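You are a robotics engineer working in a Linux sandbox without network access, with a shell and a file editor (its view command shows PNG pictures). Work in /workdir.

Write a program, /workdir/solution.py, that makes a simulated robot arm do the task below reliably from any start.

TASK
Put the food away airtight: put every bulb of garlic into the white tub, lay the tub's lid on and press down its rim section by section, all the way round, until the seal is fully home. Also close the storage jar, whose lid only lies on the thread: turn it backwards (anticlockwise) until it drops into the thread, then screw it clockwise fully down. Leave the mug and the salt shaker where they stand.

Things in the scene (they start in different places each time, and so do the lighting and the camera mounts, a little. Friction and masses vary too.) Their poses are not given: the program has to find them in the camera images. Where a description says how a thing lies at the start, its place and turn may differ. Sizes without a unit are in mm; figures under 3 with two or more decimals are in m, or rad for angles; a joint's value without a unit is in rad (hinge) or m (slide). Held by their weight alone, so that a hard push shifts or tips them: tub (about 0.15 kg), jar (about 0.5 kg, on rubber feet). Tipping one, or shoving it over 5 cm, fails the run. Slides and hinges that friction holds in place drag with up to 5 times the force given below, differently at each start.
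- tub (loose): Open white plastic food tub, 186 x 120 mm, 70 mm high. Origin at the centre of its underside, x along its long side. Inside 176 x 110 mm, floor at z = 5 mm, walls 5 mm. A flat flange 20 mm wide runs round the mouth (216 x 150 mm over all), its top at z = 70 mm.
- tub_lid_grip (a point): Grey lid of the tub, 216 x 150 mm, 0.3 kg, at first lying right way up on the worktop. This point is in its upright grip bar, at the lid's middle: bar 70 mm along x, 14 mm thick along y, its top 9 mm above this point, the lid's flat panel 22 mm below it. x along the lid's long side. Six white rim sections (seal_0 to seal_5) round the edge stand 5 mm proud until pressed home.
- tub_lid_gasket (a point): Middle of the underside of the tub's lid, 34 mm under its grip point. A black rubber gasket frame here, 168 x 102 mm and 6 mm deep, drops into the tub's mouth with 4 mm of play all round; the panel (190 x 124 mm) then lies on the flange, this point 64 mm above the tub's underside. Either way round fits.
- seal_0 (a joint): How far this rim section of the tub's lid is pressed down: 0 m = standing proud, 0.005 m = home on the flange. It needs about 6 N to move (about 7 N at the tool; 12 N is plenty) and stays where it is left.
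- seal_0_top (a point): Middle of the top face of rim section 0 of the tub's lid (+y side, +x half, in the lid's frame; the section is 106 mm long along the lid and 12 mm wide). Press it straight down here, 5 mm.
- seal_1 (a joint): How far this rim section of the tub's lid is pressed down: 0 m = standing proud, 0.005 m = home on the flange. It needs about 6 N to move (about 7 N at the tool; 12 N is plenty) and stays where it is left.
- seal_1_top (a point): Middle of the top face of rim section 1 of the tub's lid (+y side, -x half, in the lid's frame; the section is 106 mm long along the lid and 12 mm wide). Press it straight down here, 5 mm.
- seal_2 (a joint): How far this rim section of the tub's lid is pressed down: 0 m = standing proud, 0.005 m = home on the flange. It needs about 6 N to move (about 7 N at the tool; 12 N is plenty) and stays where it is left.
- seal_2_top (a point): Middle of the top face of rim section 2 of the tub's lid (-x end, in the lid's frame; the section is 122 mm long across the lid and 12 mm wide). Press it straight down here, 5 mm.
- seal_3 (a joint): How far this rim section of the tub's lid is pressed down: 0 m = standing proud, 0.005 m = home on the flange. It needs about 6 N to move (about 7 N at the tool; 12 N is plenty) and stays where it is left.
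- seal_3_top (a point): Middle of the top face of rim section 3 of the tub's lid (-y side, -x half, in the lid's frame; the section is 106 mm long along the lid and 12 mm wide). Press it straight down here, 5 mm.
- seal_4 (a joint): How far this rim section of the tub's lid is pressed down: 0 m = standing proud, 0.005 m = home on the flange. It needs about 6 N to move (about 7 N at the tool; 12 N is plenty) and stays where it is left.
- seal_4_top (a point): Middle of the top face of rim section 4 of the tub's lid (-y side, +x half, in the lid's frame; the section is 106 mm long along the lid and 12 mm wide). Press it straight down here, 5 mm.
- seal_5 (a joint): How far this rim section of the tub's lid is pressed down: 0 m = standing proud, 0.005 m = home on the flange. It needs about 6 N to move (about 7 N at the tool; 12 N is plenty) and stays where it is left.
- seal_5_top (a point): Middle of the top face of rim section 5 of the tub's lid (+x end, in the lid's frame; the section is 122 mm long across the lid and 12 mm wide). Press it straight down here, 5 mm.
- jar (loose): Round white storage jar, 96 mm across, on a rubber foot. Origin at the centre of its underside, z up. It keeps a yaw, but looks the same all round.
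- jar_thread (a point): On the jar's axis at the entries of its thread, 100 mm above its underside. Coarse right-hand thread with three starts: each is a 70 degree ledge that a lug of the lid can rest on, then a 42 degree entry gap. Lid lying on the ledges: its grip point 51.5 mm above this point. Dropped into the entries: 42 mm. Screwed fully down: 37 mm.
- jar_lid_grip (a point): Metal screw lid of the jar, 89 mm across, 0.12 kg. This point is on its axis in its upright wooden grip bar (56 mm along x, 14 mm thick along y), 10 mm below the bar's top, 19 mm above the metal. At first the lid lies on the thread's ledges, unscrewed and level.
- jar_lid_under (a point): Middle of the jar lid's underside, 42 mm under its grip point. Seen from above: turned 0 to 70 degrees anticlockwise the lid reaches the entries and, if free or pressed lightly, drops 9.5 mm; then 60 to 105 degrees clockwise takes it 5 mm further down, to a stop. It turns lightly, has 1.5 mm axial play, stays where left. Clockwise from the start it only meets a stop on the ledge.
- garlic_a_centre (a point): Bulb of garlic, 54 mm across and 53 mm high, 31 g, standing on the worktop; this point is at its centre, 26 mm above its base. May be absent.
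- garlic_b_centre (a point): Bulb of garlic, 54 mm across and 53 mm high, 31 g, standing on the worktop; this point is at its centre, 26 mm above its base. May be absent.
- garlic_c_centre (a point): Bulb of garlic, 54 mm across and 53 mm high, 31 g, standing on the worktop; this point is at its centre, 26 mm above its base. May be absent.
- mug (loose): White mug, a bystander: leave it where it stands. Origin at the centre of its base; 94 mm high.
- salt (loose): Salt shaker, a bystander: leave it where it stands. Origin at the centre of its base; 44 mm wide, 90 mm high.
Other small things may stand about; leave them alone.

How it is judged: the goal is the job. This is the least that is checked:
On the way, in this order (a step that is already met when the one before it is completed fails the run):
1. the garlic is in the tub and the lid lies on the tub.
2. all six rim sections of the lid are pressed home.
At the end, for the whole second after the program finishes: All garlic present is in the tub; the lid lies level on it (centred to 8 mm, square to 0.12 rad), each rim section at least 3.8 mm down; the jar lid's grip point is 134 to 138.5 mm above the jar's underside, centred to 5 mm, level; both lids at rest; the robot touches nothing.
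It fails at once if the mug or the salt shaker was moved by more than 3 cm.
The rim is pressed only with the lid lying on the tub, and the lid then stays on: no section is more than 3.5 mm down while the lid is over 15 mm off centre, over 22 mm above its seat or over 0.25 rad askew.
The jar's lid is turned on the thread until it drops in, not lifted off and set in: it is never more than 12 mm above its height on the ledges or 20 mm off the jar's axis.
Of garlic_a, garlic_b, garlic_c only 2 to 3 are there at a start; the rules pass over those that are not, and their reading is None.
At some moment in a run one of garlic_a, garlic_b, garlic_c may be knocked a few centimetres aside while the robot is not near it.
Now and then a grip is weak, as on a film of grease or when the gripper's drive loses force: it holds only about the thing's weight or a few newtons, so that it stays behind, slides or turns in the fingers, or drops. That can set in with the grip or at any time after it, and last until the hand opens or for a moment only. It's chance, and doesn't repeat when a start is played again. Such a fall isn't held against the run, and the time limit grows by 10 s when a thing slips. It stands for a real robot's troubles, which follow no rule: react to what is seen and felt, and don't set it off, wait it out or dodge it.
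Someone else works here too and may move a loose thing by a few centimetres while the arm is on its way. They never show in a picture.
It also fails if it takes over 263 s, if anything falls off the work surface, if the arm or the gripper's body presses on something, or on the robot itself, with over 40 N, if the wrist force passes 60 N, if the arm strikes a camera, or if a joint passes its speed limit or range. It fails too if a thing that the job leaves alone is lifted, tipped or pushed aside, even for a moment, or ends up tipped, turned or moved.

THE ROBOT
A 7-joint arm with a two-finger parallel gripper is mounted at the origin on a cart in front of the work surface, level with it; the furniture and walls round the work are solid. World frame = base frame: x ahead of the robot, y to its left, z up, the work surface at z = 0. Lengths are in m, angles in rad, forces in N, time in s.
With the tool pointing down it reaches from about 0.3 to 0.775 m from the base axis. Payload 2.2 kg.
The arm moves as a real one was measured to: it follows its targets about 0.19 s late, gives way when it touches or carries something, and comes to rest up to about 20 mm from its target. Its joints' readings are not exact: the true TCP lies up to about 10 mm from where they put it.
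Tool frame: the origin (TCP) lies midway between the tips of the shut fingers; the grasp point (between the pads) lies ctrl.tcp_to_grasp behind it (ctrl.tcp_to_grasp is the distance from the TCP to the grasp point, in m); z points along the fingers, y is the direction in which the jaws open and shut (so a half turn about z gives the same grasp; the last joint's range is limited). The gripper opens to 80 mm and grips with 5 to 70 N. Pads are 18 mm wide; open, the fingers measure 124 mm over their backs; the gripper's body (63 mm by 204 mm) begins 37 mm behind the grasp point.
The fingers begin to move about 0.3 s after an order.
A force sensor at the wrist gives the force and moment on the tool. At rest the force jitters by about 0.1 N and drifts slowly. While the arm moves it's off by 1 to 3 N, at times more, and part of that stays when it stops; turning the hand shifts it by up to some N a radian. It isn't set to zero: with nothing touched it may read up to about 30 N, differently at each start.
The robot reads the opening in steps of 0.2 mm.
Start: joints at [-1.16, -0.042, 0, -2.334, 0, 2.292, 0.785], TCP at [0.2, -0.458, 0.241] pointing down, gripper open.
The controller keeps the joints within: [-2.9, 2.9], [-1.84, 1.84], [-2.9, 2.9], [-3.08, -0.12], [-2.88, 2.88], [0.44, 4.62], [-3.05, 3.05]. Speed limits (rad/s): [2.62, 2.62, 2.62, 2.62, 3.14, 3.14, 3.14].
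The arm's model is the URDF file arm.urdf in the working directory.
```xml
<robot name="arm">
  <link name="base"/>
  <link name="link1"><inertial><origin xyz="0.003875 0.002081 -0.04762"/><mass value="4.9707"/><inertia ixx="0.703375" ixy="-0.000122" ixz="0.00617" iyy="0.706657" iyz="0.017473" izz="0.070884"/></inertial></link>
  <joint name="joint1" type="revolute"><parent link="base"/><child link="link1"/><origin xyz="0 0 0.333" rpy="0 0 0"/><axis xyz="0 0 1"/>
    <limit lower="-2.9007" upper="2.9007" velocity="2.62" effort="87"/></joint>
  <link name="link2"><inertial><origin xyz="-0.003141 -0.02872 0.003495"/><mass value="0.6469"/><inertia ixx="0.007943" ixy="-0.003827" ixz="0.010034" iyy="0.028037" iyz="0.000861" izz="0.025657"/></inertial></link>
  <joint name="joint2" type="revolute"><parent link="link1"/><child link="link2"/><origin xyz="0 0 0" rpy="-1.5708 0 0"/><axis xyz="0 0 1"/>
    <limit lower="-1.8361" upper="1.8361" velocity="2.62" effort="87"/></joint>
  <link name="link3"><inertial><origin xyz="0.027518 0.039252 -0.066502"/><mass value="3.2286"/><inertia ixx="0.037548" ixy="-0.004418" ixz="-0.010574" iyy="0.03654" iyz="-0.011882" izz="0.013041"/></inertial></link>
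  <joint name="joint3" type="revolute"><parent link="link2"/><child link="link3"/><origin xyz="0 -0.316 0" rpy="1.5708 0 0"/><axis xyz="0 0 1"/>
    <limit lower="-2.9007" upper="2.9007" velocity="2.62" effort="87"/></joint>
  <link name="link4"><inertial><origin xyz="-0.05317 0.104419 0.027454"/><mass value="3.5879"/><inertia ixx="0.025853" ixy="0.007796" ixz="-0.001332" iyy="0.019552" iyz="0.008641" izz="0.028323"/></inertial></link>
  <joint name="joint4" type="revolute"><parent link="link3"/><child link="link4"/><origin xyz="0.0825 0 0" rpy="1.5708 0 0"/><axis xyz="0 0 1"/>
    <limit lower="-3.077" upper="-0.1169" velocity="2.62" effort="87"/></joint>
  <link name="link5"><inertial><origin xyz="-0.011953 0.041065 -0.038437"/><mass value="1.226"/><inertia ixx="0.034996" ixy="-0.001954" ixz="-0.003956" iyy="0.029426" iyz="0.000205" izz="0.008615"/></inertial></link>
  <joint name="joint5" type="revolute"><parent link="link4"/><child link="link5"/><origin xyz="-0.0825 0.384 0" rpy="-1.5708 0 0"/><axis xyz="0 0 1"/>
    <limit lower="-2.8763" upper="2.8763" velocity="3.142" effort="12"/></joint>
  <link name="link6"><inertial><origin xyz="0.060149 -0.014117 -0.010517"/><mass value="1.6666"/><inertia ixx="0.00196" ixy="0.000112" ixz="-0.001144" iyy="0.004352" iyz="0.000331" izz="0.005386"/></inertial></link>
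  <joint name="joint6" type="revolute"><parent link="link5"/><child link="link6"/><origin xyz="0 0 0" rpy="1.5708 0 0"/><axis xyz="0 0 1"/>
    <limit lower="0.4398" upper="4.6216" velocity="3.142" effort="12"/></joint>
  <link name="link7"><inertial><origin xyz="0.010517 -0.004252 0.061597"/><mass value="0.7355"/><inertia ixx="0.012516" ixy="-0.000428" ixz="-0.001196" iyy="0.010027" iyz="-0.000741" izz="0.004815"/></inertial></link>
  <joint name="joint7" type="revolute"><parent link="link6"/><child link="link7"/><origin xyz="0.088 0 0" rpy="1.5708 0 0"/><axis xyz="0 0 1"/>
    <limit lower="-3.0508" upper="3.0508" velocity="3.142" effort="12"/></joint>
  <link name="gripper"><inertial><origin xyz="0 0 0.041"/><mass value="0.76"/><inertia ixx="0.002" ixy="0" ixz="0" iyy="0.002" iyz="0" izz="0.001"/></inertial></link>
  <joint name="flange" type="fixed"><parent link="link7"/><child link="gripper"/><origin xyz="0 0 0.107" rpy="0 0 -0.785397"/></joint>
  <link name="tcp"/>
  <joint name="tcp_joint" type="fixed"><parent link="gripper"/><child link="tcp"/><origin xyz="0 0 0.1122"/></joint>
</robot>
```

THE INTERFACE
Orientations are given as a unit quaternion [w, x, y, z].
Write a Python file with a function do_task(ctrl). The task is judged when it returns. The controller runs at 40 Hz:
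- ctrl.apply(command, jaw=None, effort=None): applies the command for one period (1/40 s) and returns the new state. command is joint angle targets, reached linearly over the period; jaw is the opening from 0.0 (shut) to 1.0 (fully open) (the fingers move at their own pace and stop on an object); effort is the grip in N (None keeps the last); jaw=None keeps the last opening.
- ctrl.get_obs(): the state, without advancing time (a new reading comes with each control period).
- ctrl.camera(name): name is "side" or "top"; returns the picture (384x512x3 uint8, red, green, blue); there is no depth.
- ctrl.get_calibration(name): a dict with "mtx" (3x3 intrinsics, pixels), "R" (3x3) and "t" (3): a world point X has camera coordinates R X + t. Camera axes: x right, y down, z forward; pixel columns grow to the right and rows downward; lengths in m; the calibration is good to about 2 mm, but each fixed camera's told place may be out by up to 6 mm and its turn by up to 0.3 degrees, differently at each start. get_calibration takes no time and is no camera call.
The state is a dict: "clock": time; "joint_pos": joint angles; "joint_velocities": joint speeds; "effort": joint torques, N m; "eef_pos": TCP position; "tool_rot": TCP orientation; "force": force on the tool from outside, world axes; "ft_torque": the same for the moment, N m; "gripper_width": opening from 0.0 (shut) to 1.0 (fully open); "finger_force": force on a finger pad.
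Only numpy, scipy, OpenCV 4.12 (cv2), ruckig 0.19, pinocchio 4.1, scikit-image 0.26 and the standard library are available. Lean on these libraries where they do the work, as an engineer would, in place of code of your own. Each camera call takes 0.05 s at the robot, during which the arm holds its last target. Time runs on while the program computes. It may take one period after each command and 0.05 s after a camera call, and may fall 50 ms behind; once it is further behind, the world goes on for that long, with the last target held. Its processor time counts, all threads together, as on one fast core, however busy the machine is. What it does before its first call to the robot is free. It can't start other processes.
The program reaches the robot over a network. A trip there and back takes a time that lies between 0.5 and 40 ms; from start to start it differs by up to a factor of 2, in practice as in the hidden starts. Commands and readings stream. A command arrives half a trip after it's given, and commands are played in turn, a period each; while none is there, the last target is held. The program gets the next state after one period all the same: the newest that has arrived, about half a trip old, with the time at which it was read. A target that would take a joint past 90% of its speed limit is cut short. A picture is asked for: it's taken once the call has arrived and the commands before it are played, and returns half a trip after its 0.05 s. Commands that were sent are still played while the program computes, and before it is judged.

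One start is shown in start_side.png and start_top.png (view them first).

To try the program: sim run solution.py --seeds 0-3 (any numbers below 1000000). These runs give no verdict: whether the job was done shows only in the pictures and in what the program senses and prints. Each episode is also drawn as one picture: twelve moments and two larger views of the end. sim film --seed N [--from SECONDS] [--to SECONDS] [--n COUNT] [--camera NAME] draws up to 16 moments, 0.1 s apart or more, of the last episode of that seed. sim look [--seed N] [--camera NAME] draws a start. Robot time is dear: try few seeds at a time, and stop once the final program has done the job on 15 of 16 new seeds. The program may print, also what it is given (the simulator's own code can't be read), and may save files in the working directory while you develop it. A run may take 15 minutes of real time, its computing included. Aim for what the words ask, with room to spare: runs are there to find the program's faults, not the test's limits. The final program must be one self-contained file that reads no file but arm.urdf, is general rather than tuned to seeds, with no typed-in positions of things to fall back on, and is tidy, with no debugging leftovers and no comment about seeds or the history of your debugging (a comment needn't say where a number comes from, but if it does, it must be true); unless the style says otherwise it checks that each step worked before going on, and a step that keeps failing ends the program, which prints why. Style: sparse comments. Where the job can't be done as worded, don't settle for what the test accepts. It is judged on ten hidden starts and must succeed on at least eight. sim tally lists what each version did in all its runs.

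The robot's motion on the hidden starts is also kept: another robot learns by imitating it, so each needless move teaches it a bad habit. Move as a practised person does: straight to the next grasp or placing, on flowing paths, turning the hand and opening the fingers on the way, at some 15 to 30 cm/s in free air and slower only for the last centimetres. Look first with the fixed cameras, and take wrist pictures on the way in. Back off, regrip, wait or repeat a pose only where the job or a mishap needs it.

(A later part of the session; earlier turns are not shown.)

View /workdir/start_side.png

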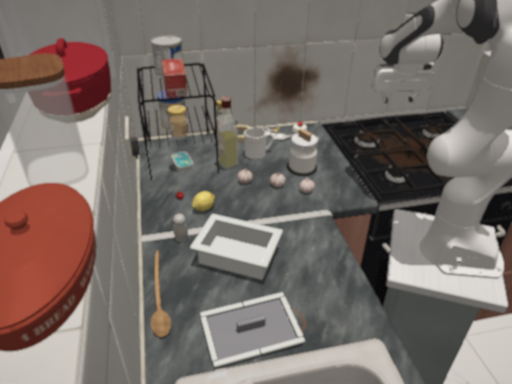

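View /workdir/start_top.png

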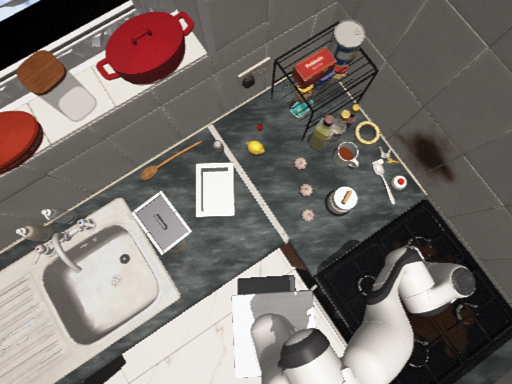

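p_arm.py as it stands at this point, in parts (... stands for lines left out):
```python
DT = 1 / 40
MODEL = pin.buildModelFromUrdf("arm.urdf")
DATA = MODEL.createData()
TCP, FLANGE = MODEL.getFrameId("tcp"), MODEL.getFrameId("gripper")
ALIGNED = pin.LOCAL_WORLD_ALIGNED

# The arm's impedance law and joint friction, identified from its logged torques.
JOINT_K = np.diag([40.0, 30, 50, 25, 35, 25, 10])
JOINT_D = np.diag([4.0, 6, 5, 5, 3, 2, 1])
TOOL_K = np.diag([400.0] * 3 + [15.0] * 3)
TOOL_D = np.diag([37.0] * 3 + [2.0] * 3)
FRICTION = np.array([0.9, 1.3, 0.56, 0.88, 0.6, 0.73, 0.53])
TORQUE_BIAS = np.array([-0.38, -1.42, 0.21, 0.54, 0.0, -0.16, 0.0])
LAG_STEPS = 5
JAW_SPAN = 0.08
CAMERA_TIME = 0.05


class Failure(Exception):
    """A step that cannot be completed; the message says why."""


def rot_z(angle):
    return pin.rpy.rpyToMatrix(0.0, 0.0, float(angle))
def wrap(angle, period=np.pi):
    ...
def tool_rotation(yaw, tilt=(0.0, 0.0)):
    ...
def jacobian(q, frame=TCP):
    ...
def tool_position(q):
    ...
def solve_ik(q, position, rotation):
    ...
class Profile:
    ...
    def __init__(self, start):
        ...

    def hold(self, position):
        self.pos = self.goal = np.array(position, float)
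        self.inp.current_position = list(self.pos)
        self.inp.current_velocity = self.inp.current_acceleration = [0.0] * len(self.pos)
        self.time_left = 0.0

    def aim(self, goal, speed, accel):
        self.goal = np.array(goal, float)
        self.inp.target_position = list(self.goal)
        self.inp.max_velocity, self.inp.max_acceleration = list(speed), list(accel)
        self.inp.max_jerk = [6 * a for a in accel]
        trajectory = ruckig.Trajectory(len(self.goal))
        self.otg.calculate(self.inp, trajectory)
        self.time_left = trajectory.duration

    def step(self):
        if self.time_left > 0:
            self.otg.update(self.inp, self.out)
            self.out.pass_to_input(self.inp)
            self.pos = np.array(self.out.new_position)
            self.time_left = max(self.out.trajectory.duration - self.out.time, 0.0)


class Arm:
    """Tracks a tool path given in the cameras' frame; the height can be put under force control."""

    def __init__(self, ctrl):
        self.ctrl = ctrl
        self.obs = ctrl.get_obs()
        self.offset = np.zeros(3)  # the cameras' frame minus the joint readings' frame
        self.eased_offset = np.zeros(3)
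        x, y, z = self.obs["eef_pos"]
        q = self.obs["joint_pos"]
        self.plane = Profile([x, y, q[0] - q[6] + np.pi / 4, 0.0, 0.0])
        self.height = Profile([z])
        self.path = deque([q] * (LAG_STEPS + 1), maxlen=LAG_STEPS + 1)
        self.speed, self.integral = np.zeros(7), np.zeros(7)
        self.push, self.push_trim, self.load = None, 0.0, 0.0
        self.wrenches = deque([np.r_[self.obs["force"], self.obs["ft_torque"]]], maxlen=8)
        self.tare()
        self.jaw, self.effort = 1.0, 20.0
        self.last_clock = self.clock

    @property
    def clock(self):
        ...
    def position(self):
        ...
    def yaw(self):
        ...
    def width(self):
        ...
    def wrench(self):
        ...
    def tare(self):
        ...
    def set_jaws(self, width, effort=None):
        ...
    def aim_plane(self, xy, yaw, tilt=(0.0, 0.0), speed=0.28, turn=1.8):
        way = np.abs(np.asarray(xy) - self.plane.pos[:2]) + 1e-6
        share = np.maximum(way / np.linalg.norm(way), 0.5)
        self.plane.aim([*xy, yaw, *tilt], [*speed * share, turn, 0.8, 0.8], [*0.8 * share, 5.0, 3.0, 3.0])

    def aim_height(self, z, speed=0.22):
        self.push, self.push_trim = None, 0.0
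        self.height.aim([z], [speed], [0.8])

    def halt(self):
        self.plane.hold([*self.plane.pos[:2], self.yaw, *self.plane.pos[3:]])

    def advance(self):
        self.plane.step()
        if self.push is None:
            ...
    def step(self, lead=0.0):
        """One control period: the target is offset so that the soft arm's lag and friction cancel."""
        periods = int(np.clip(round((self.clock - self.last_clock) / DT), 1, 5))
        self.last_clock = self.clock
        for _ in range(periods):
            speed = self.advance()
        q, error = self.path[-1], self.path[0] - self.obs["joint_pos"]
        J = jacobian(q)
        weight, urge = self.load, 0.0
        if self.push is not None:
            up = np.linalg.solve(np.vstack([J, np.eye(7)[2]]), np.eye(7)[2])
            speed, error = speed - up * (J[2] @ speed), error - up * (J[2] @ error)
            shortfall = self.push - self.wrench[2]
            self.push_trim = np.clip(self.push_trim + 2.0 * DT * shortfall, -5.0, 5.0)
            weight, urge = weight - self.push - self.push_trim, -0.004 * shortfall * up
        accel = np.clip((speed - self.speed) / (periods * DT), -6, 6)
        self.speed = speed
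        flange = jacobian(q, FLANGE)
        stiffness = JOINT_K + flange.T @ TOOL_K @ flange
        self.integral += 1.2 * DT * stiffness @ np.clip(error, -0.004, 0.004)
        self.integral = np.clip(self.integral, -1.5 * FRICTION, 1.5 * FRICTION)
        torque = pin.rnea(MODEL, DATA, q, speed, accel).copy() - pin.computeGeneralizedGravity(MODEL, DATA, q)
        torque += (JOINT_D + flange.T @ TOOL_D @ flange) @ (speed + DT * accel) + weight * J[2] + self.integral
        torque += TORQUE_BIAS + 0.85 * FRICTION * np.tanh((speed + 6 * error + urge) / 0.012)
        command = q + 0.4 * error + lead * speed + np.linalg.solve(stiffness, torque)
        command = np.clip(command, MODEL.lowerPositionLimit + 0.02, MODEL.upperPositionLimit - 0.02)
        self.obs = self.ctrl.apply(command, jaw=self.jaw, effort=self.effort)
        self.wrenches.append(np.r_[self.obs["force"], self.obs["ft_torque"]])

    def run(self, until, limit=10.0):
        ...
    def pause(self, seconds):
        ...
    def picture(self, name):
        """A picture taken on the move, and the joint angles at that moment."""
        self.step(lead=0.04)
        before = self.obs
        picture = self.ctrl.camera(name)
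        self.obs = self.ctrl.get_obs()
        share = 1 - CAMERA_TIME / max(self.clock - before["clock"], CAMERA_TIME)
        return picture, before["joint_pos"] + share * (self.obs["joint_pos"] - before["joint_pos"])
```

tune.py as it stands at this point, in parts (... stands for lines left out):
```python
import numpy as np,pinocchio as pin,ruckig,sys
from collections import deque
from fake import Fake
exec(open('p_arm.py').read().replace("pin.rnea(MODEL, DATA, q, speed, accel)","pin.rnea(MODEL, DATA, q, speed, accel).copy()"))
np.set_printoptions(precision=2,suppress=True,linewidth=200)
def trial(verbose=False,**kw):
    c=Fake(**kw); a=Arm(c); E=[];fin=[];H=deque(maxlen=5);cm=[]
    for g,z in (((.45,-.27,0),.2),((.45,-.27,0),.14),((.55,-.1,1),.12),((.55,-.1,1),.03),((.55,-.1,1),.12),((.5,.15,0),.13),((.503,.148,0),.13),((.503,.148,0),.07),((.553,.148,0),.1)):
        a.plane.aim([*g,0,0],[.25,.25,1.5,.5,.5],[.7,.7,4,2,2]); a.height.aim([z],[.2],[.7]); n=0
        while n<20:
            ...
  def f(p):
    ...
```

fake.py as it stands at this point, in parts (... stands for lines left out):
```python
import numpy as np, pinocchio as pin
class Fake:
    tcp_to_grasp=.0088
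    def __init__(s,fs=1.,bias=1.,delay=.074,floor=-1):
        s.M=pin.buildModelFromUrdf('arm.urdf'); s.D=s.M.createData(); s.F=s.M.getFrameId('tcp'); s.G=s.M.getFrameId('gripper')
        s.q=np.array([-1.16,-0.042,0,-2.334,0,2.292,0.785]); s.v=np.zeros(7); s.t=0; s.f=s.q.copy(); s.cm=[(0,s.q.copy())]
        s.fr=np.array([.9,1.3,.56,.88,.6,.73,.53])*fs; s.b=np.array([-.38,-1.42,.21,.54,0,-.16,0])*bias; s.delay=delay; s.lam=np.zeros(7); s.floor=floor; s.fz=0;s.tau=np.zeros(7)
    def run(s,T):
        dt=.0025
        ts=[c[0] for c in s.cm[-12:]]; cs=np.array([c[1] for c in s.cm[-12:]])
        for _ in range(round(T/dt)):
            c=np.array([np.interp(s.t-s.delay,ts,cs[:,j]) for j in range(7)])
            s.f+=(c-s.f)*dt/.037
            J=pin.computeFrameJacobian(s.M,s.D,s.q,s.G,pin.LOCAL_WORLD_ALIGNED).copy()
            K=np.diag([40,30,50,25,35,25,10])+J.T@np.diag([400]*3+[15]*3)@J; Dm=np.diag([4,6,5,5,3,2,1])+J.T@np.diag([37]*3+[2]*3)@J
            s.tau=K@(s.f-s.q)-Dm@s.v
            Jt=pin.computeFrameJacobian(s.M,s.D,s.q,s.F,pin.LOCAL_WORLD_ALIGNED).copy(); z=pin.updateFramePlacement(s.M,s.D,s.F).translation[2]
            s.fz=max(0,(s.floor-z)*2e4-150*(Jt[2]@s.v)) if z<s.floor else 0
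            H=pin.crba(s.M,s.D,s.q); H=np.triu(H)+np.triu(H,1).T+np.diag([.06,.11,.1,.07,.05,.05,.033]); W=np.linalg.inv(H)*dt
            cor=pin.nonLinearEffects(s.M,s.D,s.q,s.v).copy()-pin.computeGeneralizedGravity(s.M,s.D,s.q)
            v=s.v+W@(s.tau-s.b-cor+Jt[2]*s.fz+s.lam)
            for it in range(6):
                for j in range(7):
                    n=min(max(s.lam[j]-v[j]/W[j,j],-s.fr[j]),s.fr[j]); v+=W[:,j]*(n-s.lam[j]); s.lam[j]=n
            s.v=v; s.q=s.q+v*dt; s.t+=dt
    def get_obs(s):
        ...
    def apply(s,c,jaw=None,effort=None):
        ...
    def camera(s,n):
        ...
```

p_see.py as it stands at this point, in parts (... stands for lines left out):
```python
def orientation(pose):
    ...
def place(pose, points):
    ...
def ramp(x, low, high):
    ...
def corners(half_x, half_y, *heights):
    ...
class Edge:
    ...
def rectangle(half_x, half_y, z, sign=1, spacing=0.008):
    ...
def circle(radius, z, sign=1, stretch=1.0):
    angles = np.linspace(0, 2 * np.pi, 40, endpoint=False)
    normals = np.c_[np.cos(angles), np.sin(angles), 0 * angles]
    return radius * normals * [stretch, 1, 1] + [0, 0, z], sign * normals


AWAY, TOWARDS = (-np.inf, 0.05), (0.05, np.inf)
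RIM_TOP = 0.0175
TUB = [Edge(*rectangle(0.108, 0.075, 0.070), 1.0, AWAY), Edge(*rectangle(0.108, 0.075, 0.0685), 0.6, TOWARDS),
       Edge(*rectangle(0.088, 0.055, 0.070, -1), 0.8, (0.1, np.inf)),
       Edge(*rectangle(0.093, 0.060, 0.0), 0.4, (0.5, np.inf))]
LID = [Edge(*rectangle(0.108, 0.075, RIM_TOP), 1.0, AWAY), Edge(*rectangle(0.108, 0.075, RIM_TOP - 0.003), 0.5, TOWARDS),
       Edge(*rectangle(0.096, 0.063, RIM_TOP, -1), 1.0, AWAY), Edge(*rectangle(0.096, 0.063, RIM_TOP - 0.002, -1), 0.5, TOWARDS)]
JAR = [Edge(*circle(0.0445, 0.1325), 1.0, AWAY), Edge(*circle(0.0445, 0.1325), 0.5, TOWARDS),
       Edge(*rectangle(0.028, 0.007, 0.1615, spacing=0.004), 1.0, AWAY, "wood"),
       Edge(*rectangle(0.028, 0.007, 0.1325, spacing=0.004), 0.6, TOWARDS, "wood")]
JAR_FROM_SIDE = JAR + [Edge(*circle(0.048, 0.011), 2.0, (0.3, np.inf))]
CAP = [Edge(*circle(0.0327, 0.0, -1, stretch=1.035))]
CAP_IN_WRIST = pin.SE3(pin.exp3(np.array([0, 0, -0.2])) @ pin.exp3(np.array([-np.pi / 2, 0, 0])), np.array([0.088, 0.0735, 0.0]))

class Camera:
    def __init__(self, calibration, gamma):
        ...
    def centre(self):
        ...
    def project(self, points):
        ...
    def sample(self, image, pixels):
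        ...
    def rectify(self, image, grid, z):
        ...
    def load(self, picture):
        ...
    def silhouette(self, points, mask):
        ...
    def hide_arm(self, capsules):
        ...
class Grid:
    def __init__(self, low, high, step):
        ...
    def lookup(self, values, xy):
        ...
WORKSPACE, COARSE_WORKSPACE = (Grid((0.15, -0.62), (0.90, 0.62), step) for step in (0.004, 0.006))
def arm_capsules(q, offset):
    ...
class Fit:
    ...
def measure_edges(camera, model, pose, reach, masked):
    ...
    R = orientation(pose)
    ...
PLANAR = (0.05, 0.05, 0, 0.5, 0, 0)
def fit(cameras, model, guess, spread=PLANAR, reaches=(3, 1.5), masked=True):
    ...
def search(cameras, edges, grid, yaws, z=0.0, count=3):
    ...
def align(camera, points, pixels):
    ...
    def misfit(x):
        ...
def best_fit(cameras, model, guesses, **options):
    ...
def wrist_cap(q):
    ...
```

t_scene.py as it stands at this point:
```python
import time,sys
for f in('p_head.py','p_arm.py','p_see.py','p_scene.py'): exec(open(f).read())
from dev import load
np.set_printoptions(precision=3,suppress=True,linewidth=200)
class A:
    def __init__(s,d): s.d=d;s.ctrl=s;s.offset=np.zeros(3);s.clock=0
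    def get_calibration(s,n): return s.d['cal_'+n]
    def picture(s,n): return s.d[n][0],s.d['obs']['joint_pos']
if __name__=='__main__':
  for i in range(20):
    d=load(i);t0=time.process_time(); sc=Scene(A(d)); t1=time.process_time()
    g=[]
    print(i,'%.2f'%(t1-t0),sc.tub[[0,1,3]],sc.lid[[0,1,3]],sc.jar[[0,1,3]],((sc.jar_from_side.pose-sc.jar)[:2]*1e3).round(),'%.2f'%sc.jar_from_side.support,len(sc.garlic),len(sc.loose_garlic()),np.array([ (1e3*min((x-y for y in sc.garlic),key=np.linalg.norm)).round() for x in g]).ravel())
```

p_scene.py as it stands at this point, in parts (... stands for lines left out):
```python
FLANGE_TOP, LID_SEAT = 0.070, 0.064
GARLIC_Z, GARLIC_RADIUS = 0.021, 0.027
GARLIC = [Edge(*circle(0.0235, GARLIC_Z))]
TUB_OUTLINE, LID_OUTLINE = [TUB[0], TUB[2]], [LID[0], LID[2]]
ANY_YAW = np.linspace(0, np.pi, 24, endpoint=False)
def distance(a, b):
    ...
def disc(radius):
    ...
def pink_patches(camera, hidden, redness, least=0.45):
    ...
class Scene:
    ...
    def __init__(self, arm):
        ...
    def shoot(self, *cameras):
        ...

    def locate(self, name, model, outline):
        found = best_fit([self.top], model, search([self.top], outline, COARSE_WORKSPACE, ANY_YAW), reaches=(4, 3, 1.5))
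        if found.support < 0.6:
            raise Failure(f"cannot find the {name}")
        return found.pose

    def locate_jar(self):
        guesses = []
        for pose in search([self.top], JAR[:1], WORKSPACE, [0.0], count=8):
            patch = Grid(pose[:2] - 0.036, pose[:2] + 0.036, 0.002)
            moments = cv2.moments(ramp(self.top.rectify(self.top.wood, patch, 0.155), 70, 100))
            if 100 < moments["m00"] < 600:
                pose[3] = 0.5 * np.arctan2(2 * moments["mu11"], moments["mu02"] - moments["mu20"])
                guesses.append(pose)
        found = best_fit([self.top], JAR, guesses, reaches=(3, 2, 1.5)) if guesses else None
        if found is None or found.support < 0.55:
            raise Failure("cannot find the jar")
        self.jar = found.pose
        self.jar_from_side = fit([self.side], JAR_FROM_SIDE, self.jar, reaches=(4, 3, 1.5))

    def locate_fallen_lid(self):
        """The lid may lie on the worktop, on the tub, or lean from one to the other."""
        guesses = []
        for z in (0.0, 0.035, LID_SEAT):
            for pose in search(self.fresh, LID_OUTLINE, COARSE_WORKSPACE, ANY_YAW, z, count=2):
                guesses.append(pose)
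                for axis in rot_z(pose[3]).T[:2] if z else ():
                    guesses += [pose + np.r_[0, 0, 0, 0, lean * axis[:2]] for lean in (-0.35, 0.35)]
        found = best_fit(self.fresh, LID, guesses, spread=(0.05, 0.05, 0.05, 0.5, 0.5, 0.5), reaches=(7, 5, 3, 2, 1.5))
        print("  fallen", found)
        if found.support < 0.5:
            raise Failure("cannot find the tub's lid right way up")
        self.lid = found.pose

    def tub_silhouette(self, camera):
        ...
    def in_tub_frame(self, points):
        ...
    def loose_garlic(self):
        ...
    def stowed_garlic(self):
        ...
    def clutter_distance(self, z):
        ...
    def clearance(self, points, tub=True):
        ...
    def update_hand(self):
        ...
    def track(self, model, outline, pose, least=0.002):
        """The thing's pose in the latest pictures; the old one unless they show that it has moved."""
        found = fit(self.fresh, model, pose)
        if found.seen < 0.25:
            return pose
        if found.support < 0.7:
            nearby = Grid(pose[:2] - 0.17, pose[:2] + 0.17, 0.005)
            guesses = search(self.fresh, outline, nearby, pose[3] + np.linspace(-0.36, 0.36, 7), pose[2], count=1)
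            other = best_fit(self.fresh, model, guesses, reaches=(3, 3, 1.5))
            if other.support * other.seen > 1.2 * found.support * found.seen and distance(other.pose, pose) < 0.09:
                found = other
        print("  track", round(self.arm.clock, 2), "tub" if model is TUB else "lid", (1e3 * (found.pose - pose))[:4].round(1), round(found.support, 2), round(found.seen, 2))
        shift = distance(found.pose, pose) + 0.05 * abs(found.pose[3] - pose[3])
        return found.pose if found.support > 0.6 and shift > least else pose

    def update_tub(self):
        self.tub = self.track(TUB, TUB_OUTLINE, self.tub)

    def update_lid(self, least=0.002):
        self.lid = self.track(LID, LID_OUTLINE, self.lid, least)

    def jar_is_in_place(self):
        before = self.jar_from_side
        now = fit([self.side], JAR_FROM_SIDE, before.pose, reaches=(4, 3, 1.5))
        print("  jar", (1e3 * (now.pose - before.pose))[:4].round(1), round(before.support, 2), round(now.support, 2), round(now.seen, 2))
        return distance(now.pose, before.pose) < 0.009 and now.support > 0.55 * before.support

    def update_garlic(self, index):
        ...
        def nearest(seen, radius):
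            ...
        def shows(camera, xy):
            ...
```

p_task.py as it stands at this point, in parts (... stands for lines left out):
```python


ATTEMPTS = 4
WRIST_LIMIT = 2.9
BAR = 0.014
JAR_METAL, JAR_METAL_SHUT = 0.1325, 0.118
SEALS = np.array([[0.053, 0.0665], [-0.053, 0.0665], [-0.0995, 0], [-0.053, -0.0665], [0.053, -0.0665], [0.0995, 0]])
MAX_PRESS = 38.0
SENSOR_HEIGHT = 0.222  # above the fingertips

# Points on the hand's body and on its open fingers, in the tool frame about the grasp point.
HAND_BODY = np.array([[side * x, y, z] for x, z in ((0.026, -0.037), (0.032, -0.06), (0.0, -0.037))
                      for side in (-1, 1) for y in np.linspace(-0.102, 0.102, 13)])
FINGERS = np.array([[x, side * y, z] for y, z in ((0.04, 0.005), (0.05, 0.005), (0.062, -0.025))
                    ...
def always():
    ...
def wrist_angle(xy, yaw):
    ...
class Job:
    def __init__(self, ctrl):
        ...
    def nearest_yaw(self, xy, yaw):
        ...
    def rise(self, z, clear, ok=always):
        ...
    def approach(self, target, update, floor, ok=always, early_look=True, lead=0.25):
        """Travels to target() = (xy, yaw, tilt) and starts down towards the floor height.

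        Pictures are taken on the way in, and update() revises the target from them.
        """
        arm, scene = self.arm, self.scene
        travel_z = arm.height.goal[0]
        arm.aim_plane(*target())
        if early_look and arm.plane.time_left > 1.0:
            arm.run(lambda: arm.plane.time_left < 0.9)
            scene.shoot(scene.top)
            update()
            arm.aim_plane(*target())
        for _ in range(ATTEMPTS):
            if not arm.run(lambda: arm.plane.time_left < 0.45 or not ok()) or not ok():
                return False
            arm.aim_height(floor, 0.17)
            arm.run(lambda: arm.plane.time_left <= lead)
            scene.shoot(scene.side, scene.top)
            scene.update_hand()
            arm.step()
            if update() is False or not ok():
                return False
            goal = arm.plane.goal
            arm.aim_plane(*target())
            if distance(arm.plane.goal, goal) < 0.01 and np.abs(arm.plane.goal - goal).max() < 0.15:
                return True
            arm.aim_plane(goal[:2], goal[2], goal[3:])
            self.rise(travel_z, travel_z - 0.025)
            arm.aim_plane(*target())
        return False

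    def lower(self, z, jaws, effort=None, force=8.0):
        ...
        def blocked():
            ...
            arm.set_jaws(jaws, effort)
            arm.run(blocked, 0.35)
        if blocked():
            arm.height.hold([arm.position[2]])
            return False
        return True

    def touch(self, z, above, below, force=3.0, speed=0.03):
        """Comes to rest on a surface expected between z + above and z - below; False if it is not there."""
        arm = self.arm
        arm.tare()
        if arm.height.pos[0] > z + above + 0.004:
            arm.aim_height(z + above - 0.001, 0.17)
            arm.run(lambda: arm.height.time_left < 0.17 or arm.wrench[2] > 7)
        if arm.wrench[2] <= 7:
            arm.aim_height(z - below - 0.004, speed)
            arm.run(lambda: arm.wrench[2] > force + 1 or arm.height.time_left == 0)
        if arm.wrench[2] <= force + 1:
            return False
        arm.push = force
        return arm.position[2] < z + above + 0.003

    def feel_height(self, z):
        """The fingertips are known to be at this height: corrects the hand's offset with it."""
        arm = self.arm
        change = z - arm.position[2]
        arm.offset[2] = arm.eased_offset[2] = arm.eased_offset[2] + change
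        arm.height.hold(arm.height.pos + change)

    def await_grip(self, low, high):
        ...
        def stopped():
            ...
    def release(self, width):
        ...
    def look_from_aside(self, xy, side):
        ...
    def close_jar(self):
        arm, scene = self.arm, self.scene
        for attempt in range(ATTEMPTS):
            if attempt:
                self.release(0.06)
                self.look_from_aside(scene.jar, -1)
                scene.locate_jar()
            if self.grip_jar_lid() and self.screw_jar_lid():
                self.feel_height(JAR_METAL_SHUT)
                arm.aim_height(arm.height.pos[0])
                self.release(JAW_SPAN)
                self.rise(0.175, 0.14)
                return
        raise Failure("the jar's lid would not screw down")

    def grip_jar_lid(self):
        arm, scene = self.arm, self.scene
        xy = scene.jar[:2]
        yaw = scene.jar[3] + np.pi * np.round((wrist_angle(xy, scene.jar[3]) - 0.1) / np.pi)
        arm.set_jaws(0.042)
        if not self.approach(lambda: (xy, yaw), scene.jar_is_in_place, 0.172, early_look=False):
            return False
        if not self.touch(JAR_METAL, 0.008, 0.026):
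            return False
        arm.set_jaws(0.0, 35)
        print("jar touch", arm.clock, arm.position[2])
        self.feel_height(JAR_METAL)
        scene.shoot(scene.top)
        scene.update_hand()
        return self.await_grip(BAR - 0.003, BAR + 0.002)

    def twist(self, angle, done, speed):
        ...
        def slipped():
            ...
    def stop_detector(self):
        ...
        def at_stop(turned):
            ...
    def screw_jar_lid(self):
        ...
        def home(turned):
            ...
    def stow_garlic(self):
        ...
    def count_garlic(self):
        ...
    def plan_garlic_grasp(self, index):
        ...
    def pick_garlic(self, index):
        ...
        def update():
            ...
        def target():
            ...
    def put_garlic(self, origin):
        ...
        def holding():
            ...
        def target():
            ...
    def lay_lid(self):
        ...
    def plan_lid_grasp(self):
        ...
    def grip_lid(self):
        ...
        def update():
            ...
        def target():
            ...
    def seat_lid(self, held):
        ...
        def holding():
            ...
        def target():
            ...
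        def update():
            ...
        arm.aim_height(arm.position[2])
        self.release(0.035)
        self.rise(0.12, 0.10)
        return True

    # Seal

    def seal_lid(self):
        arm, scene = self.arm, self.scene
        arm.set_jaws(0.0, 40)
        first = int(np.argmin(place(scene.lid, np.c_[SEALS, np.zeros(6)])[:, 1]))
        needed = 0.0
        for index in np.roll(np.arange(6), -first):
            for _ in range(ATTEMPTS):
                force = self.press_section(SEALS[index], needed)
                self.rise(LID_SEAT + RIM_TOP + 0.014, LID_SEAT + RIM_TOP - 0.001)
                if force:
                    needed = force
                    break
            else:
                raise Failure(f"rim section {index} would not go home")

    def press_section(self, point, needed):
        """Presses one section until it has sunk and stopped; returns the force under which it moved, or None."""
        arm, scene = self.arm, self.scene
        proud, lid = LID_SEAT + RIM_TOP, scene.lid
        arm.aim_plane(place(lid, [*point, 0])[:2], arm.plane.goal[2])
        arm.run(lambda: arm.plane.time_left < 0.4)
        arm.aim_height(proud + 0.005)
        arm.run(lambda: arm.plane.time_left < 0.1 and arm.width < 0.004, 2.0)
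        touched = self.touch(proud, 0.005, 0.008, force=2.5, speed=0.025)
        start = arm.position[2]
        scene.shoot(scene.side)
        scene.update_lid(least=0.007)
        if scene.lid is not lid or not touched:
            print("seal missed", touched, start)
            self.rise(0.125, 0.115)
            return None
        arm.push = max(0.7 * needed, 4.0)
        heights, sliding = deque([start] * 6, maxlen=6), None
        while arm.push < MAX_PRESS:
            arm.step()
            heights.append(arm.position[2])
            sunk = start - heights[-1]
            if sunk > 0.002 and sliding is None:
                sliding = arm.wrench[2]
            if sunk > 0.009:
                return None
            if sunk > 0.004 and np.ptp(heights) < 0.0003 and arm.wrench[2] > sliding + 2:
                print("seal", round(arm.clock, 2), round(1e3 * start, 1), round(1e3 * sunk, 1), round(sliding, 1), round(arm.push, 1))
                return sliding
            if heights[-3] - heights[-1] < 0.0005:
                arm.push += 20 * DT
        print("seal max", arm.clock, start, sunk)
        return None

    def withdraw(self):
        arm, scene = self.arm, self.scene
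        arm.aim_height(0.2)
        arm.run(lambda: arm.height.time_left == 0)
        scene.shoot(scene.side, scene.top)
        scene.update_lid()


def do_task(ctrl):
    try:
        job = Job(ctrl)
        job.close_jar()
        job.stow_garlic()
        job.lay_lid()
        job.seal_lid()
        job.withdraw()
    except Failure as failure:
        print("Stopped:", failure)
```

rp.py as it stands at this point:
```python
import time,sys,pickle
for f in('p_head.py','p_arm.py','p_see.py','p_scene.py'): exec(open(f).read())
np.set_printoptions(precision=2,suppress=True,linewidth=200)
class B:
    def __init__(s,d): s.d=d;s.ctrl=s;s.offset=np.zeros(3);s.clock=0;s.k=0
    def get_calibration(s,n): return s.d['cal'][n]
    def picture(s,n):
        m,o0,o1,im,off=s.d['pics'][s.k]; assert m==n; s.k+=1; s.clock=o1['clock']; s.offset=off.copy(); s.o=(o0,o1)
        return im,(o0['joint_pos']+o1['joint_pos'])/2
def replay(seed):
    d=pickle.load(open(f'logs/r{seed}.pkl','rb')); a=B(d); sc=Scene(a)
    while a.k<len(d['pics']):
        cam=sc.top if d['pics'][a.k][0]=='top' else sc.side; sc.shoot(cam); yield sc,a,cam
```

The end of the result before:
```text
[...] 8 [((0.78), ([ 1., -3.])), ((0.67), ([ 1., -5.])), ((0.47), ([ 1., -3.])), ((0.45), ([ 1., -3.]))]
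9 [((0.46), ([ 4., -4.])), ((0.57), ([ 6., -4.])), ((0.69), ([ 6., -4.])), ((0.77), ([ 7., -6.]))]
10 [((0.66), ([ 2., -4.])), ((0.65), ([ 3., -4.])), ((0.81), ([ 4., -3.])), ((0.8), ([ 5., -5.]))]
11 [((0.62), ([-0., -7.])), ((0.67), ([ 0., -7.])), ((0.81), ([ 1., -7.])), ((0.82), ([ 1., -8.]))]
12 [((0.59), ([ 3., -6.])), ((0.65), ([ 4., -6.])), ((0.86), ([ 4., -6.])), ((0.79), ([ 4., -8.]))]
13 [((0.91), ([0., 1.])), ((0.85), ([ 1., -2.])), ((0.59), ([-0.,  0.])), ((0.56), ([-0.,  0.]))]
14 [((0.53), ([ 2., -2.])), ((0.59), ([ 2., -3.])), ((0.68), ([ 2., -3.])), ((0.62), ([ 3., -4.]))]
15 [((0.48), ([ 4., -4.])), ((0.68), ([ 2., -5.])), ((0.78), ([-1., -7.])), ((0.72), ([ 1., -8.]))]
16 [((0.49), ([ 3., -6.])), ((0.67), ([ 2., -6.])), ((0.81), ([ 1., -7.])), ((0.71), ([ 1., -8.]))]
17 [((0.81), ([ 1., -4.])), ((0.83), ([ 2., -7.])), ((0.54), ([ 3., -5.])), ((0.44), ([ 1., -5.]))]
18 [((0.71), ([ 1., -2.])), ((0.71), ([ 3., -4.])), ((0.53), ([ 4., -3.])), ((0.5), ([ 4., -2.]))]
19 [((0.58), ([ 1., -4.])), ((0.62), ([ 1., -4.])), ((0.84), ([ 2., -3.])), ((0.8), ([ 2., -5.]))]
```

```bash
cd /workdir; python - <<'E'
s=open('p_arm.py').read()
s=s.replace("FRICTION = np.array([0.9, 1.3, 0.56, 0.88, 0.6, 0.73, 0.53])","FRICTION = np.array([0.9, 1.15, 0.56, 1.0, 0.7, 0.73, 0.53])\nROTOR_INERTIA = np.array([0.06, 0.07, 0.07, 0.07, 0.05, 0.06, 0.033])")
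s=s.replace("[-0.38, -1.42, 0.21, 0.54, 0.0, -0.16, 0.0]","[-0.35, -1.2, 0.21, 0.43, 0.0, -0.12, 0.0]")
s=s.replace("LAG_STEPS = 5\n","LAG_STEPS = 5\nSAG = 0.006  # the fingertips hang about this much lower than the joints read\nPAR=dict(kp=.4,ki=1.2,lam=6,v0=.012,fc=.85,a=1.,m=1.,J=6)\n")
s=s.replace("""        self.offset = np.zeros(3)  # the cameras' frame minus the joint readings' frame
        self.eased_offset = np.zeros(3)
        x, y, z = self.obs["eef_pos"]
""","""        self.offset = np.array([0.0, 0.0, -SAG])  # the cameras' frame minus the joint readings' frame
        self.eased_offset = self.offset.copy()
        x, y, z = self.position
""")
s=s.replace("        self.last_clock = self.clock\n\n    @property\n    def clock","        self.missed = 0\n\n    @property\n    def clock")
s=s.replace("""        periods = int(np.clip(round((self.clock - self.last_clock) / DT), 1, 5))
        self.last_clock = self.clock
""","""        periods, self.missed = 1 + self.missed, 0
""")
s=s.replace("""        share = 1 - CAMERA_TIME""","""        self.missed = min(round((self.clock - before["clock"]) / DT), 4)
        share = 1 - CAMERA_TIME""")
s=s.replace("""        self.plane.hold([*self.plane.pos[:2], self.yaw, *self.plane.pos[3:]])""","""        self.plane.hold(self.plane.pos)""")
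s=s.replace("self.integral += 1.2 *","self.integral += PAR['ki'] *").replace("(speed + DT * accel)","(speed + PAR['a']*DT * accel)").replace("0.85 * FRICTION * np.tanh((speed + 6 * error + urge) / 0.012)","ROTOR_INERTIA * accel + PAR['fc'] * FRICTION * np.tanh((speed + PAR['lam'] * error + urge) / PAR['v0'])").replace("q + 0.4 * error","q + PAR['kp'] * error").replace("pin.rnea(MODEL, DATA, q, speed, accel)","pin.rnea(MODEL, DATA, q, speed, PAR['m']*accel)")
a=s.index("    def aim(self, goal");b=s.index("    def step(self):\n        if self.time_left")
s=s[:a]+'''    def aim(self, goal, speed, accel):
        self.goal = np.array(goal, float)
        self.inp.control_interface = ruckig.ControlInterface.Position
        self.inp.target_position, self.inp.target_velocity = list(self.goal), [0.0] * len(self.goal)
        self.inp.max_velocity, self.inp.max_acceleration = list(speed), list(accel)
        self.inp.max_jerk = [JERK_PER_ACCEL * a for a in accel]
        trajectory = ruckig.Trajectory(len(self.goal))
        self.otg.calculate(self.inp, trajectory)
        self.time_left = trajectory.duration

    def cruise(self, velocity):
        self.inp.control_interface = ruckig.ControlInterface.Velocity
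        self.inp.target_velocity = list(velocity)
        self.time_left = np.inf

'''+s[b:]
s=s.replace("""            self.time_left = max(self.out.trajectory.duration - self.out.time, 0.0)""","""            if self.time_left < np.inf:
                self.time_left = max(self.out.trajectory.duration - self.out.time, 0.0)""")
s=s.replace("CAMERA_TIME = 0.05\n","CAMERA_TIME = 0.05\nACCEL, JERK_PER_ACCEL = 0.8, 6.0\n").replace("[*0.8 * share, 5.0","[*ACCEL * share, 5.0").replace("[speed], [0.8])","[speed], [ACCEL])")
s=s.replace('''    def halt(self):''','''    def sink(self, speed):
        self.height.cruise([-speed])

    def braking_distance(self, to_speed):
        """How far the hand sinks on while it slows down to this speed."""
        speed = -self.height.inp.current_velocity[0] + max(-self.height.inp.current_acceleration[0], 0) / JERK_PER_ACCEL
        return (speed + to_speed) * np.sqrt(max(speed - to_speed, 0) / (ACCEL * JERK_PER_ACCEL))

    def halt(self):''')
open('p_arm.py','w').write(s)
s=open('fake.py').read()
s=s.replace("delay=.074","delay=.088").replace("dt/.037","dt/.008").replace("[.9,1.3,.56,.88,.6,.73,.53]","[.9,1.12,.56,1.0,.7,.73,.53]").replace("[-.38,-1.42,.21,.54,0,-.16,0]","[-.35,-1.2,.21,.43,0,-.12,0]").replace("[4,6,5,5,3,2,1]","[4.4,6.4,5,5.2,3,2.1,1]")
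open('fake.py','w').write(s)
E
cat > tune.py <<'E'
from fake import Fake
exec(open('p_head.py').read());exec(open('p_arm.py').read())
np.set_printoptions(precision=2,suppress=True,linewidth=200)
def trial(**kw):
    c=Fake(**kw); a=Arm(c); E=[];fin=[];H=deque(maxlen=5);ov=[]
    for g,z in (((.45,-.27,0),.2),((.45,-.27,0),.14),((.55,-.1,1),.12),((.55,-.1,1),.03),((.55,-.1,1),.12),((.5,.15,0),.13),((.503,.148,0),.13),((.503,.148,0),.07),((.6,.148,0),.085),((.6,.148,0),.075)):
        a.aim_plane(g[:2],g[2]); z0=a.height.pos[0]; a.aim_height(z,.18); n=0;o=0
        while n<16:
            a.step(); H.append(np.r_[a.plane.pos[:2],a.height.pos]); e=(a.position-H[0])*1e3; E.append(e); o=max(o,(a.position[2]-z)*np.sign(z-z0)*1e3)
            if a.plane.time_left==0 and a.height.time_left==0:
                n+=1
                if n in(5,16): fin.append(np.linalg.norm(e))
        ov.append(o)
    E=np.linalg.norm(E,axis=1); fin=np.array(fin).reshape(-1,2)
    return np.r_[np.sqrt(np.mean(E**2)),E.max(),fin.mean(0),fin.max(0),np.mean(ov)]
if __name__=='__main__':
  from multiprocessing import Pool
  b=dict(PAR)
  def f(d):
    PAR.update(b);PAR.update(d); return '%-22s'%d+' '.join(str(trial(**k)) for k in ({},dict(fs=.85,bias=.85,delay=.1),dict(fs=1.15,bias=1.15,delay=.078)))
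  for r in Pool(4).map(f,[{},dict(a=.5),dict(a=1.5),dict(a=2),dict(m=1.2),dict(m=.8),dict(ki=.5),dict(kp=.2),dict(kp=.6),dict(fc=1),dict(lam=3),dict(lam=9)]): print(r)
E
OMP_NUM_THREADS=1 python tune.py
```

```text
{}                    [1.47 3.35 1.89 0.65 3.22 1.28 0.42] [1.2  2.47 1.06 0.84 1.55 1.22 0.78] [2.23 5.04 2.75 0.87 4.14 2.1  0.27]
{'a': 0.5}            [1.21 2.64 1.29 0.73 2.21 1.06 0.5 ] [1.29 2.77 0.71 0.75 1.35 1.4  1.09] [1.96 4.13 2.17 1.01 3.67 1.94 0.25]
{'a': 1.5}            [1.94 4.39 2.59 0.79 4.18 1.25 0.56] [1.5  3.34 1.81 0.99 2.77 1.67 0.71] [2.62 6.   3.36 0.91 5.17 2.12 0.43]
{'a': 2}              [2.44 5.6  3.28 1.   5.5  1.78 0.76] [1.93 4.35 2.53 1.16 4.24 2.27 0.92] [3.05 6.96 3.98 1.   6.3  2.02 0.61]
{'m': 1.2}            [2.2  5.3  2.99 0.88 5.21 1.63 0.67] [1.71 3.96 2.25 1.06 3.96 1.98 0.8 ] [2.84 6.18 3.73 0.93 6.01 2.08 0.52]
{'m': 0.8}            [1.27 3.02 1.13 0.73 1.67 1.23 0.79] [1.56 3.74 1.   0.91 1.58 1.59 1.56] [1.93 4.4  1.83 1.16 3.03 1.79 0.32]
{'ki': 0.5}           [1.4  3.14 1.81 0.64 3.01 1.03 0.36] [1.17 2.67 1.07 0.82 1.52 1.32 0.62] [2.18 4.74 2.56 0.99 3.97 2.23 0.28]
{'kp': 0.2}           [1.52 3.36 1.96 0.79 3.28 1.25 0.41] [1.12 2.33 0.94 0.78 1.32 1.32 0.71] [2.45 5.33 2.84 1.15 4.29 2.46 0.28]
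{'kp': 0.6}           [1.52 3.49 1.96 0.8  3.25 1.62 0.59] [1.26 2.74 1.16 0.72 1.95 1.17 0.8 ] [2.12 4.79 2.7  0.87 4.03 1.96 0.46]
{'fc': 1}             [1.48 3.31 1.93 0.74 2.87 1.01 0.55] [1.29 2.87 1.01 0.82 1.82 1.51 0.98] [2.15 5.17 2.44 0.61 3.98 0.89 0.39]
{'lam': 3}            [1.55 3.27 1.92 0.93 3.15 1.49 0.37] [1.2  2.51 1.   0.9  1.39 1.39 0.76] [2.35 5.24 2.74 1.18 4.08 2.41 0.28]
{'lam': 9}            [1.47 3.4  1.93 0.55 3.26 1.09 0.45] [1.18 2.5  1.08 0.68 1.73 1.03 0.75] [2.22 4.94 2.77 0.83 4.16 2.08 0.29]
```

```bash
cd /workdir; python - <<'E'
s=open('p_arm.py').read()
s=s.replace("PAR=dict(kp=.4,ki=1.2,lam=6,v0=.012,fc=.85,a=1.,m=1.,J=6)\n","")
for k,v in dict(ki='0.8',a='0.5 ',fc='0.9',lam='7',v0='0.012',kp='0.4',m='0.9 ').items(): s=s.replace(f"PAR['{k}']*",v+'* ').replace(f"PAR['{k}']",v)
open('p_arm.py','w').write(s)

s=open('p_see.py').read()
a=s.index("JAR = [Edge");b=s.index("CAP = [")
s=s[:a]+'''JAR_METAL, JAR_DROP, JAR_SCREW = 0.1325, 0.0095, 0.005  # top of the jar's lid on the ledges, and how far it sinks


def jar_lid(metal):
    return [Edge(*circle(0.0445, metal), 1.0, AWAY), Edge(*circle(0.0445, metal), 0.5, TOWARDS),
            Edge(*rectangle(0.028, 0.007, metal + 0.029, spacing=0.004), 1.0, AWAY, "wood"),
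            Edge(*rectangle(0.028, 0.007, metal, spacing=0.004), 0.6, TOWARDS, "wood")]


JAR_FOOT = [Edge(*circle(0.048, 0.013), 2.0, (0.3, np.inf))]
'''+s[b:]
open('p_see.py','w').write(s)

s=open('p_scene.py').read()
a=s.index("    def locate_jar");b=s.index("    def locate_fallen_lid")
s=s[:a]+'''    def locate_jar(self):
        """Finds the jar from above, and from the side whether its lid is on the ledges or already in the entries."""
        model, guesses = jar_lid(JAR_METAL - JAR_DROP / 2), []
        for pose in search([self.top], model[:1], WORKSPACE, [0.0], count=8):
            patch = Grid(pose[:2] - 0.036, pose[:2] + 0.036, 0.002)
            moments = cv2.moments(ramp(self.top.rectify(self.top.wood, patch, 0.15), 70, 100))
            if 100 < moments["m00"] < 600:
                pose[3] = 0.5 * np.arctan2(2 * moments["mu11"], moments["mu02"] - moments["mu20"])
                guesses.append(pose)
        found = best_fit([self.top], model, guesses, reaches=(3, 2, 1.5)) if guesses else None
        if found is None or found.support < 0.55:
            raise Failure("cannot find the jar")
        fits = {metal: fit([self.side], jar_lid(metal) + JAR_FOOT, found.pose, reaches=(4, 3, 1.5))
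                for metal in (JAR_METAL, JAR_METAL - JAR_DROP)}
        self.jar_metal = max(fits, key=lambda metal: fits[metal].support)
        self.jar_from_side = fits[self.jar_metal]
        self.jar = fit([self.top], jar_lid(self.jar_metal), found.pose).pose

'''+s[b:]
s=s.replace("now = fit([self.side], JAR_FROM_SIDE, before.pose","now = fit([self.side], jar_lid(self.jar_metal) + JAR_FOOT, before.pose")
s=s.replace("""        if found.seen < 0.25:
            return pose
        if found.support < 0.7:""","""        if found.support < 0.7 or found.seen < 0.35:""")
s=s.replace("return found.pose if found.support > 0.6 and shift > least else pose","return found.pose if found.support > 0.6 and found.seen > 0.2 and shift > least else pose")
s=s.replace("""    def update_lid(self, least=0.002):
        self.lid = self.track(LID, LID_OUTLINE, self.lid, least)""","""    def update_lid(self, least=0.002):
        self.lid = self.track(LID, LID_OUTLINE, self.lid, least)""")
open('p_scene.py','w').write(s)

s=open('p_task.py').read()
s=s.replace("JAR_METAL, JAR_METAL_SHUT = 0.1325, 0.118\n","").replace("self.feel_height(JAR_METAL_SHUT)","self.feel_height(JAR_METAL - JAR_DROP - JAR_SCREW)")
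s=s.replace("WRIST_LIMIT = 2.9","WRIST_LIMIT = 2.95")
s=s.replace("arm.aim_height(floor, 0.17)","arm.aim_height(floor, np.clip((travel_z - floor) / 0.55, 0.02, 0.17))")
a=s.index("    def touch(");b=s.index("    def feel_height")
s=s[:a]+'''    def touch(self, z, above, below, force=3.0, speed=0.03):
        """Comes to rest on a surface expected between z + above and z - below; False if it is not there."""
        arm = self.arm
        arm.tare()
        arm.push = None
        arm.sink(0.15)
        arm.run(lambda: arm.height.pos[0] - arm.braking_distance(speed) < z + above + 0.002 or arm.wrench[2] > 7)
        arm.sink(speed)
        arm.run(lambda: arm.wrench[2] > (force + 1 if arm.position[2] < z + above + 0.002 else 7) or arm.height.pos[0] < z - below - 0.003)
        arm.height.hold([arm.position[2]])
        if arm.wrench[2] <= force + 1:
            return False
        arm.push = force
        return arm.position[2] < z + above + 0.003

'''+s[b:]
a=s.index("        yaw = scene.jar[3] + np.pi");b=s.index("        return self.await_grip(BAR - 0.003, BAR + 0.002)\n\n    def twist")
s=s[:a]+'''        # The half turn of the hand that leaves the wrist room for the turns to come.
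        middle = 0.15 if scene.jar_metal == JAR_METAL else -0.55
        yaw = scene.jar[3] + np.pi * np.round((wrist_angle(xy, scene.jar[3]) - middle) / np.pi)
        arm.set_jaws(0.042)
        if not (self.approach(lambda: (xy, yaw), scene.jar_is_in_place, scene.jar_metal + 0.037, early_look=False)
                and self.touch(scene.jar_metal, 0.007 + JAR_METAL - scene.jar_metal, 0.02)):
            return False
        arm.set_jaws(0.0, 35)
        print("jar touch", arm.clock, arm.position[2], scene.jar_metal)
        self.feel_height(scene.jar_metal)
        scene.shoot(scene.top)
        scene.update_hand()
'''+s[b:]
a=s.index("    def seal_lid");b=s.index("def do_task")
s=s[:a]+'''    def seal_lid(self):
        arm, scene = self.arm, self.scene
        arm.set_jaws(0.0, 40)
        first = int(np.argmin(place(scene.lid, np.c_[SEALS, np.zeros(6)])[:, 1]))
        scene.lid[2] -= SEAL_TRAVEL / 2
        needed = 6.0
        for index in np.roll(np.arange(6), -first):
            proud = None
            for _ in range(ATTEMPTS):
                if self.reach_section(SEALS[index]):
                    proud = proud or max(arm.position[2], SEAL_TOP - 0.002)
                    home, needed = self.press_home(proud, needed)
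                    if home:
                        break
                self.rise(0.12, 0.11)
            else:
                raise Failure(f"rim section {index} would not go home")
            self.rise(SEAL_TOP + 0.016, SEAL_TOP - 0.002)
        arm.aim_height(0.17)
        arm.run(lambda: arm.height.time_left == 0)

    def reach_section(self, point):
        """Sets the shut fingers on a rim section, over its inner edge so that pressing does not tip the tub."""
        arm, scene = self.arm, self.scene
        lid = scene.lid
        arm.aim_plane(place(lid, [*point, 0])[:2], arm.plane.goal[2])
        arm.run(lambda: arm.plane.time_left < 0.35)
        arm.aim_height(SEAL_TOP + 0.004, max((arm.height.pos[0] - SEAL_TOP) / 0.5, 0.03))
        arm.run(lambda: arm.plane.time_left < 0.25)
        scene.shoot(scene.side)
        scene.update_lid(least=0.008)
        return scene.lid is lid and arm.run(lambda: arm.width < 0.004, 1.0) and self.touch(SEAL_TOP, 0.004, 0.008, speed=0.022)

    def press_home(self, proud, needed):
        """Presses harder until the section has sunk and then stopped; returns that verdict and the force it took."""
        arm = self.arm
        arm.push = max(0.75 * needed, 4.0)
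        heights, sliding = deque(maxlen=6), False
        for _ in range(round(6 / DT)):
            arm.step()
            heights.append(arm.position[2])
            sunk = proud - heights[-1]
            moving = len(heights) < 6 or np.ptp(heights) > 0.0004
            if 0.0015 < sunk < 0.0035 and moving and not sliding:
                sliding, needed = True, max(arm.wrench[2], 6.0)
                arm.push, arm.push_trim = min(arm.push, needed + 3), min(arm.push_trim, 0.0)
            if sunk > SEAL_TRAVEL - 0.0008 and not moving and arm.wrench[2] > needed + 2:
                print("seal", round(arm.clock, 2), round(1e3 * proud, 1), round(1e3 * sunk, 1), round(needed, 1), round(arm.push, 1))
                return True, needed
            if sunk > SEAL_TRAVEL + 0.004 or arm.push > MAX_PRESS:
                break
            if not (sliding and moving):
                arm.push += 18 * DT
        print("seal bad", arm.clock, proud, sunk, arm.push)
        return False, needed


'''+s[b:]
s=s.replace("        job.withdraw()\n","")
s=s.replace("MAX_PRESS = 38.0","SEAL_TOP, SEAL_TRAVEL, MAX_PRESS = LID_SEAT + RIM_TOP, 0.005, 40.0")
open('p_task.py','w').write(s)
E
cat > t_trk.py <<'E'
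from rp import *
import builtins,io,contextlib
rng=np.random.default_rng(0)
for seed in map(int,sys.argv[1:]):
    tub=lid=None
    L=pickle.load(open(f'logs/r{seed}.pkl','rb'))['log']; T=np.array([l['clock'] for l in L]); last=None
    for sc,a,cam in replay(seed):
        if tub is None: tub,lid=sc.tub.copy(),sc.lid.copy(); jar=sc.jar_from_side
        l=L[min(np.searchsorted(T,a.clock),len(L)-1)]; w=l['gripper_width']*80; p=l['eef_pos']+l['off']
        both=cam is sc.top and last is not None and a.clock-last<.2
        last=a.clock if cam is sc.side else None
        if cam is sc.side: continue
        sc.fresh=(sc.side,sc.top) if both else (sc.top,)
        if p[1]<-.2 and a.clock<6:
            if both:
                with contextlib.redirect_stdout(io.StringIO()):
                    r=[]
                    for ang in np.arange(0,6.28,.785):
                        sc.jar_from_side=Fit(jar.pose+np.r_[.019*np.cos(ang),.019*np.sin(ang),0,0,0,0],jar.support,1); r.append(int(sc.jar_is_in_place()))
                sc.jar_from_side=jar; print('jar',sc.jar_is_in_place(),r)
            continue
        held=12<w<16 and p[1]>-.1
        if held:
            for c in sc.fresh: c.silhouette(place(np.r_[p-[0,0,.021],l['ref'][3],0,0],corners(.113,.08,0,RIM_TOP+.005)),c.hidden)
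        for name,model,ol,pose in(('tub',TUB,TUB_OUTLINE,tub),('lid',LID,LID_OUTLINE,lid)):
            if name=='lid' and (held or distance(p,lid)>.15): continue
            errs=[];t0=time.process_time()
            for k in range(9):
                d=np.r_[.03*np.cos(k*.785),.03*np.sin(k*.785),0,rng.uniform(-.1,.1),0,0]*(k>0)
                with contextlib.redirect_stdout(io.StringIO()): errs.append(distance(sc.track(model,ol,pose+d),pose)*1e3)
            print(seed,'%.1f'%a.clock,name,'both' if both else 'top ','held' if held else '    ',np.round(errs).astype(int),'%.3f'%((time.process_time()-t0)/9))
E
OMP_NUM_THREADS=1 python t_trk.py 2 3
```

```text
  jar [  1.7   2.5   0.  -53.3] 0.49 0.41 1.0
jar True [0, 0, 0, 0, 0, 0, 0, 0]
2 9.0 tub top       [0 0 0 0 0 0 0 0 0] 0.017
2 9.8 tub both      [0 1 1 1 1 1 1 1 1] 0.020
2 13.3 tub both      [0 1 1 1 1 1 1 1 1] 0.020
2 15.5 tub top       [ 0  0  0  0 33  0  0  0  0] 0.015
2 16.2 tub both      [0 1 1 1 1 1 1 1 1] 0.020
2 19.4 tub both      [0 2 2 2 2 2 2 2 2] 0.017
2 21.4 tub top       [ 0  1  1  1 35  1  1  1  1] 0.013
2 22.2 tub both      [0 1 1 1 1 1 1 1 1] 0.022
2 25.5 tub both      [2 2 2 2 2 2 2 2 2] 0.019
2 27.2 tub top       [ 0  0 19  0  0  0  0  0  0] 0.014
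2 28.0 tub both      [0 0 0 0 0 0 0 0 0] 0.018
2 28.0 lid both      [0 1 1 1 1 1 1 1 1] 0.019
2 31.2 tub both held [ 0 30 30 30 30 30 30 30 30] 0.020
2 48.3 tub both      [ 0 30 30 30 30 30 30 30 30] 0.023
  jar [ -0.7   0.1   0.  -27.5] 0.88 0.62 1.0
jar True [0, 0, 0, 0, 0, 0, 0, 0]
3 13.6 tub top       [0 0 0 0 0 0 0 0 0] 0.015
3 14.3 tub both      [0 0 0 0 0 0 0 0 0] 0.018
3 17.4 tub both      [0 0 0 0 0 0 0 0 0] 0.018
3 19.1 tub top       [0 0 0 0 0 0 0 0 0] 0.014
3 19.9 tub both      [0 0 0 0 0 0 0 0 0] 0.019
3 22.8 tub both      [ 0 30 30 30 30 30 30 30 30] 0.019
3 24.7 tub top       [ 0  1  1  1 29  1  1  1  1] 0.011
3 25.4 tub both      [0 0 0 0 0 0 0 0 0] 0.017
3 25.4 lid both      [0 1 1 1 1 1 1 1 1] 0.019
3 28.6 tub both held [ 0 30 30 30 30 30 30 30 30] 0.018
3 45.9 tub both      [ 0 30 30 30 30 30 30 30 30] 0.019
```

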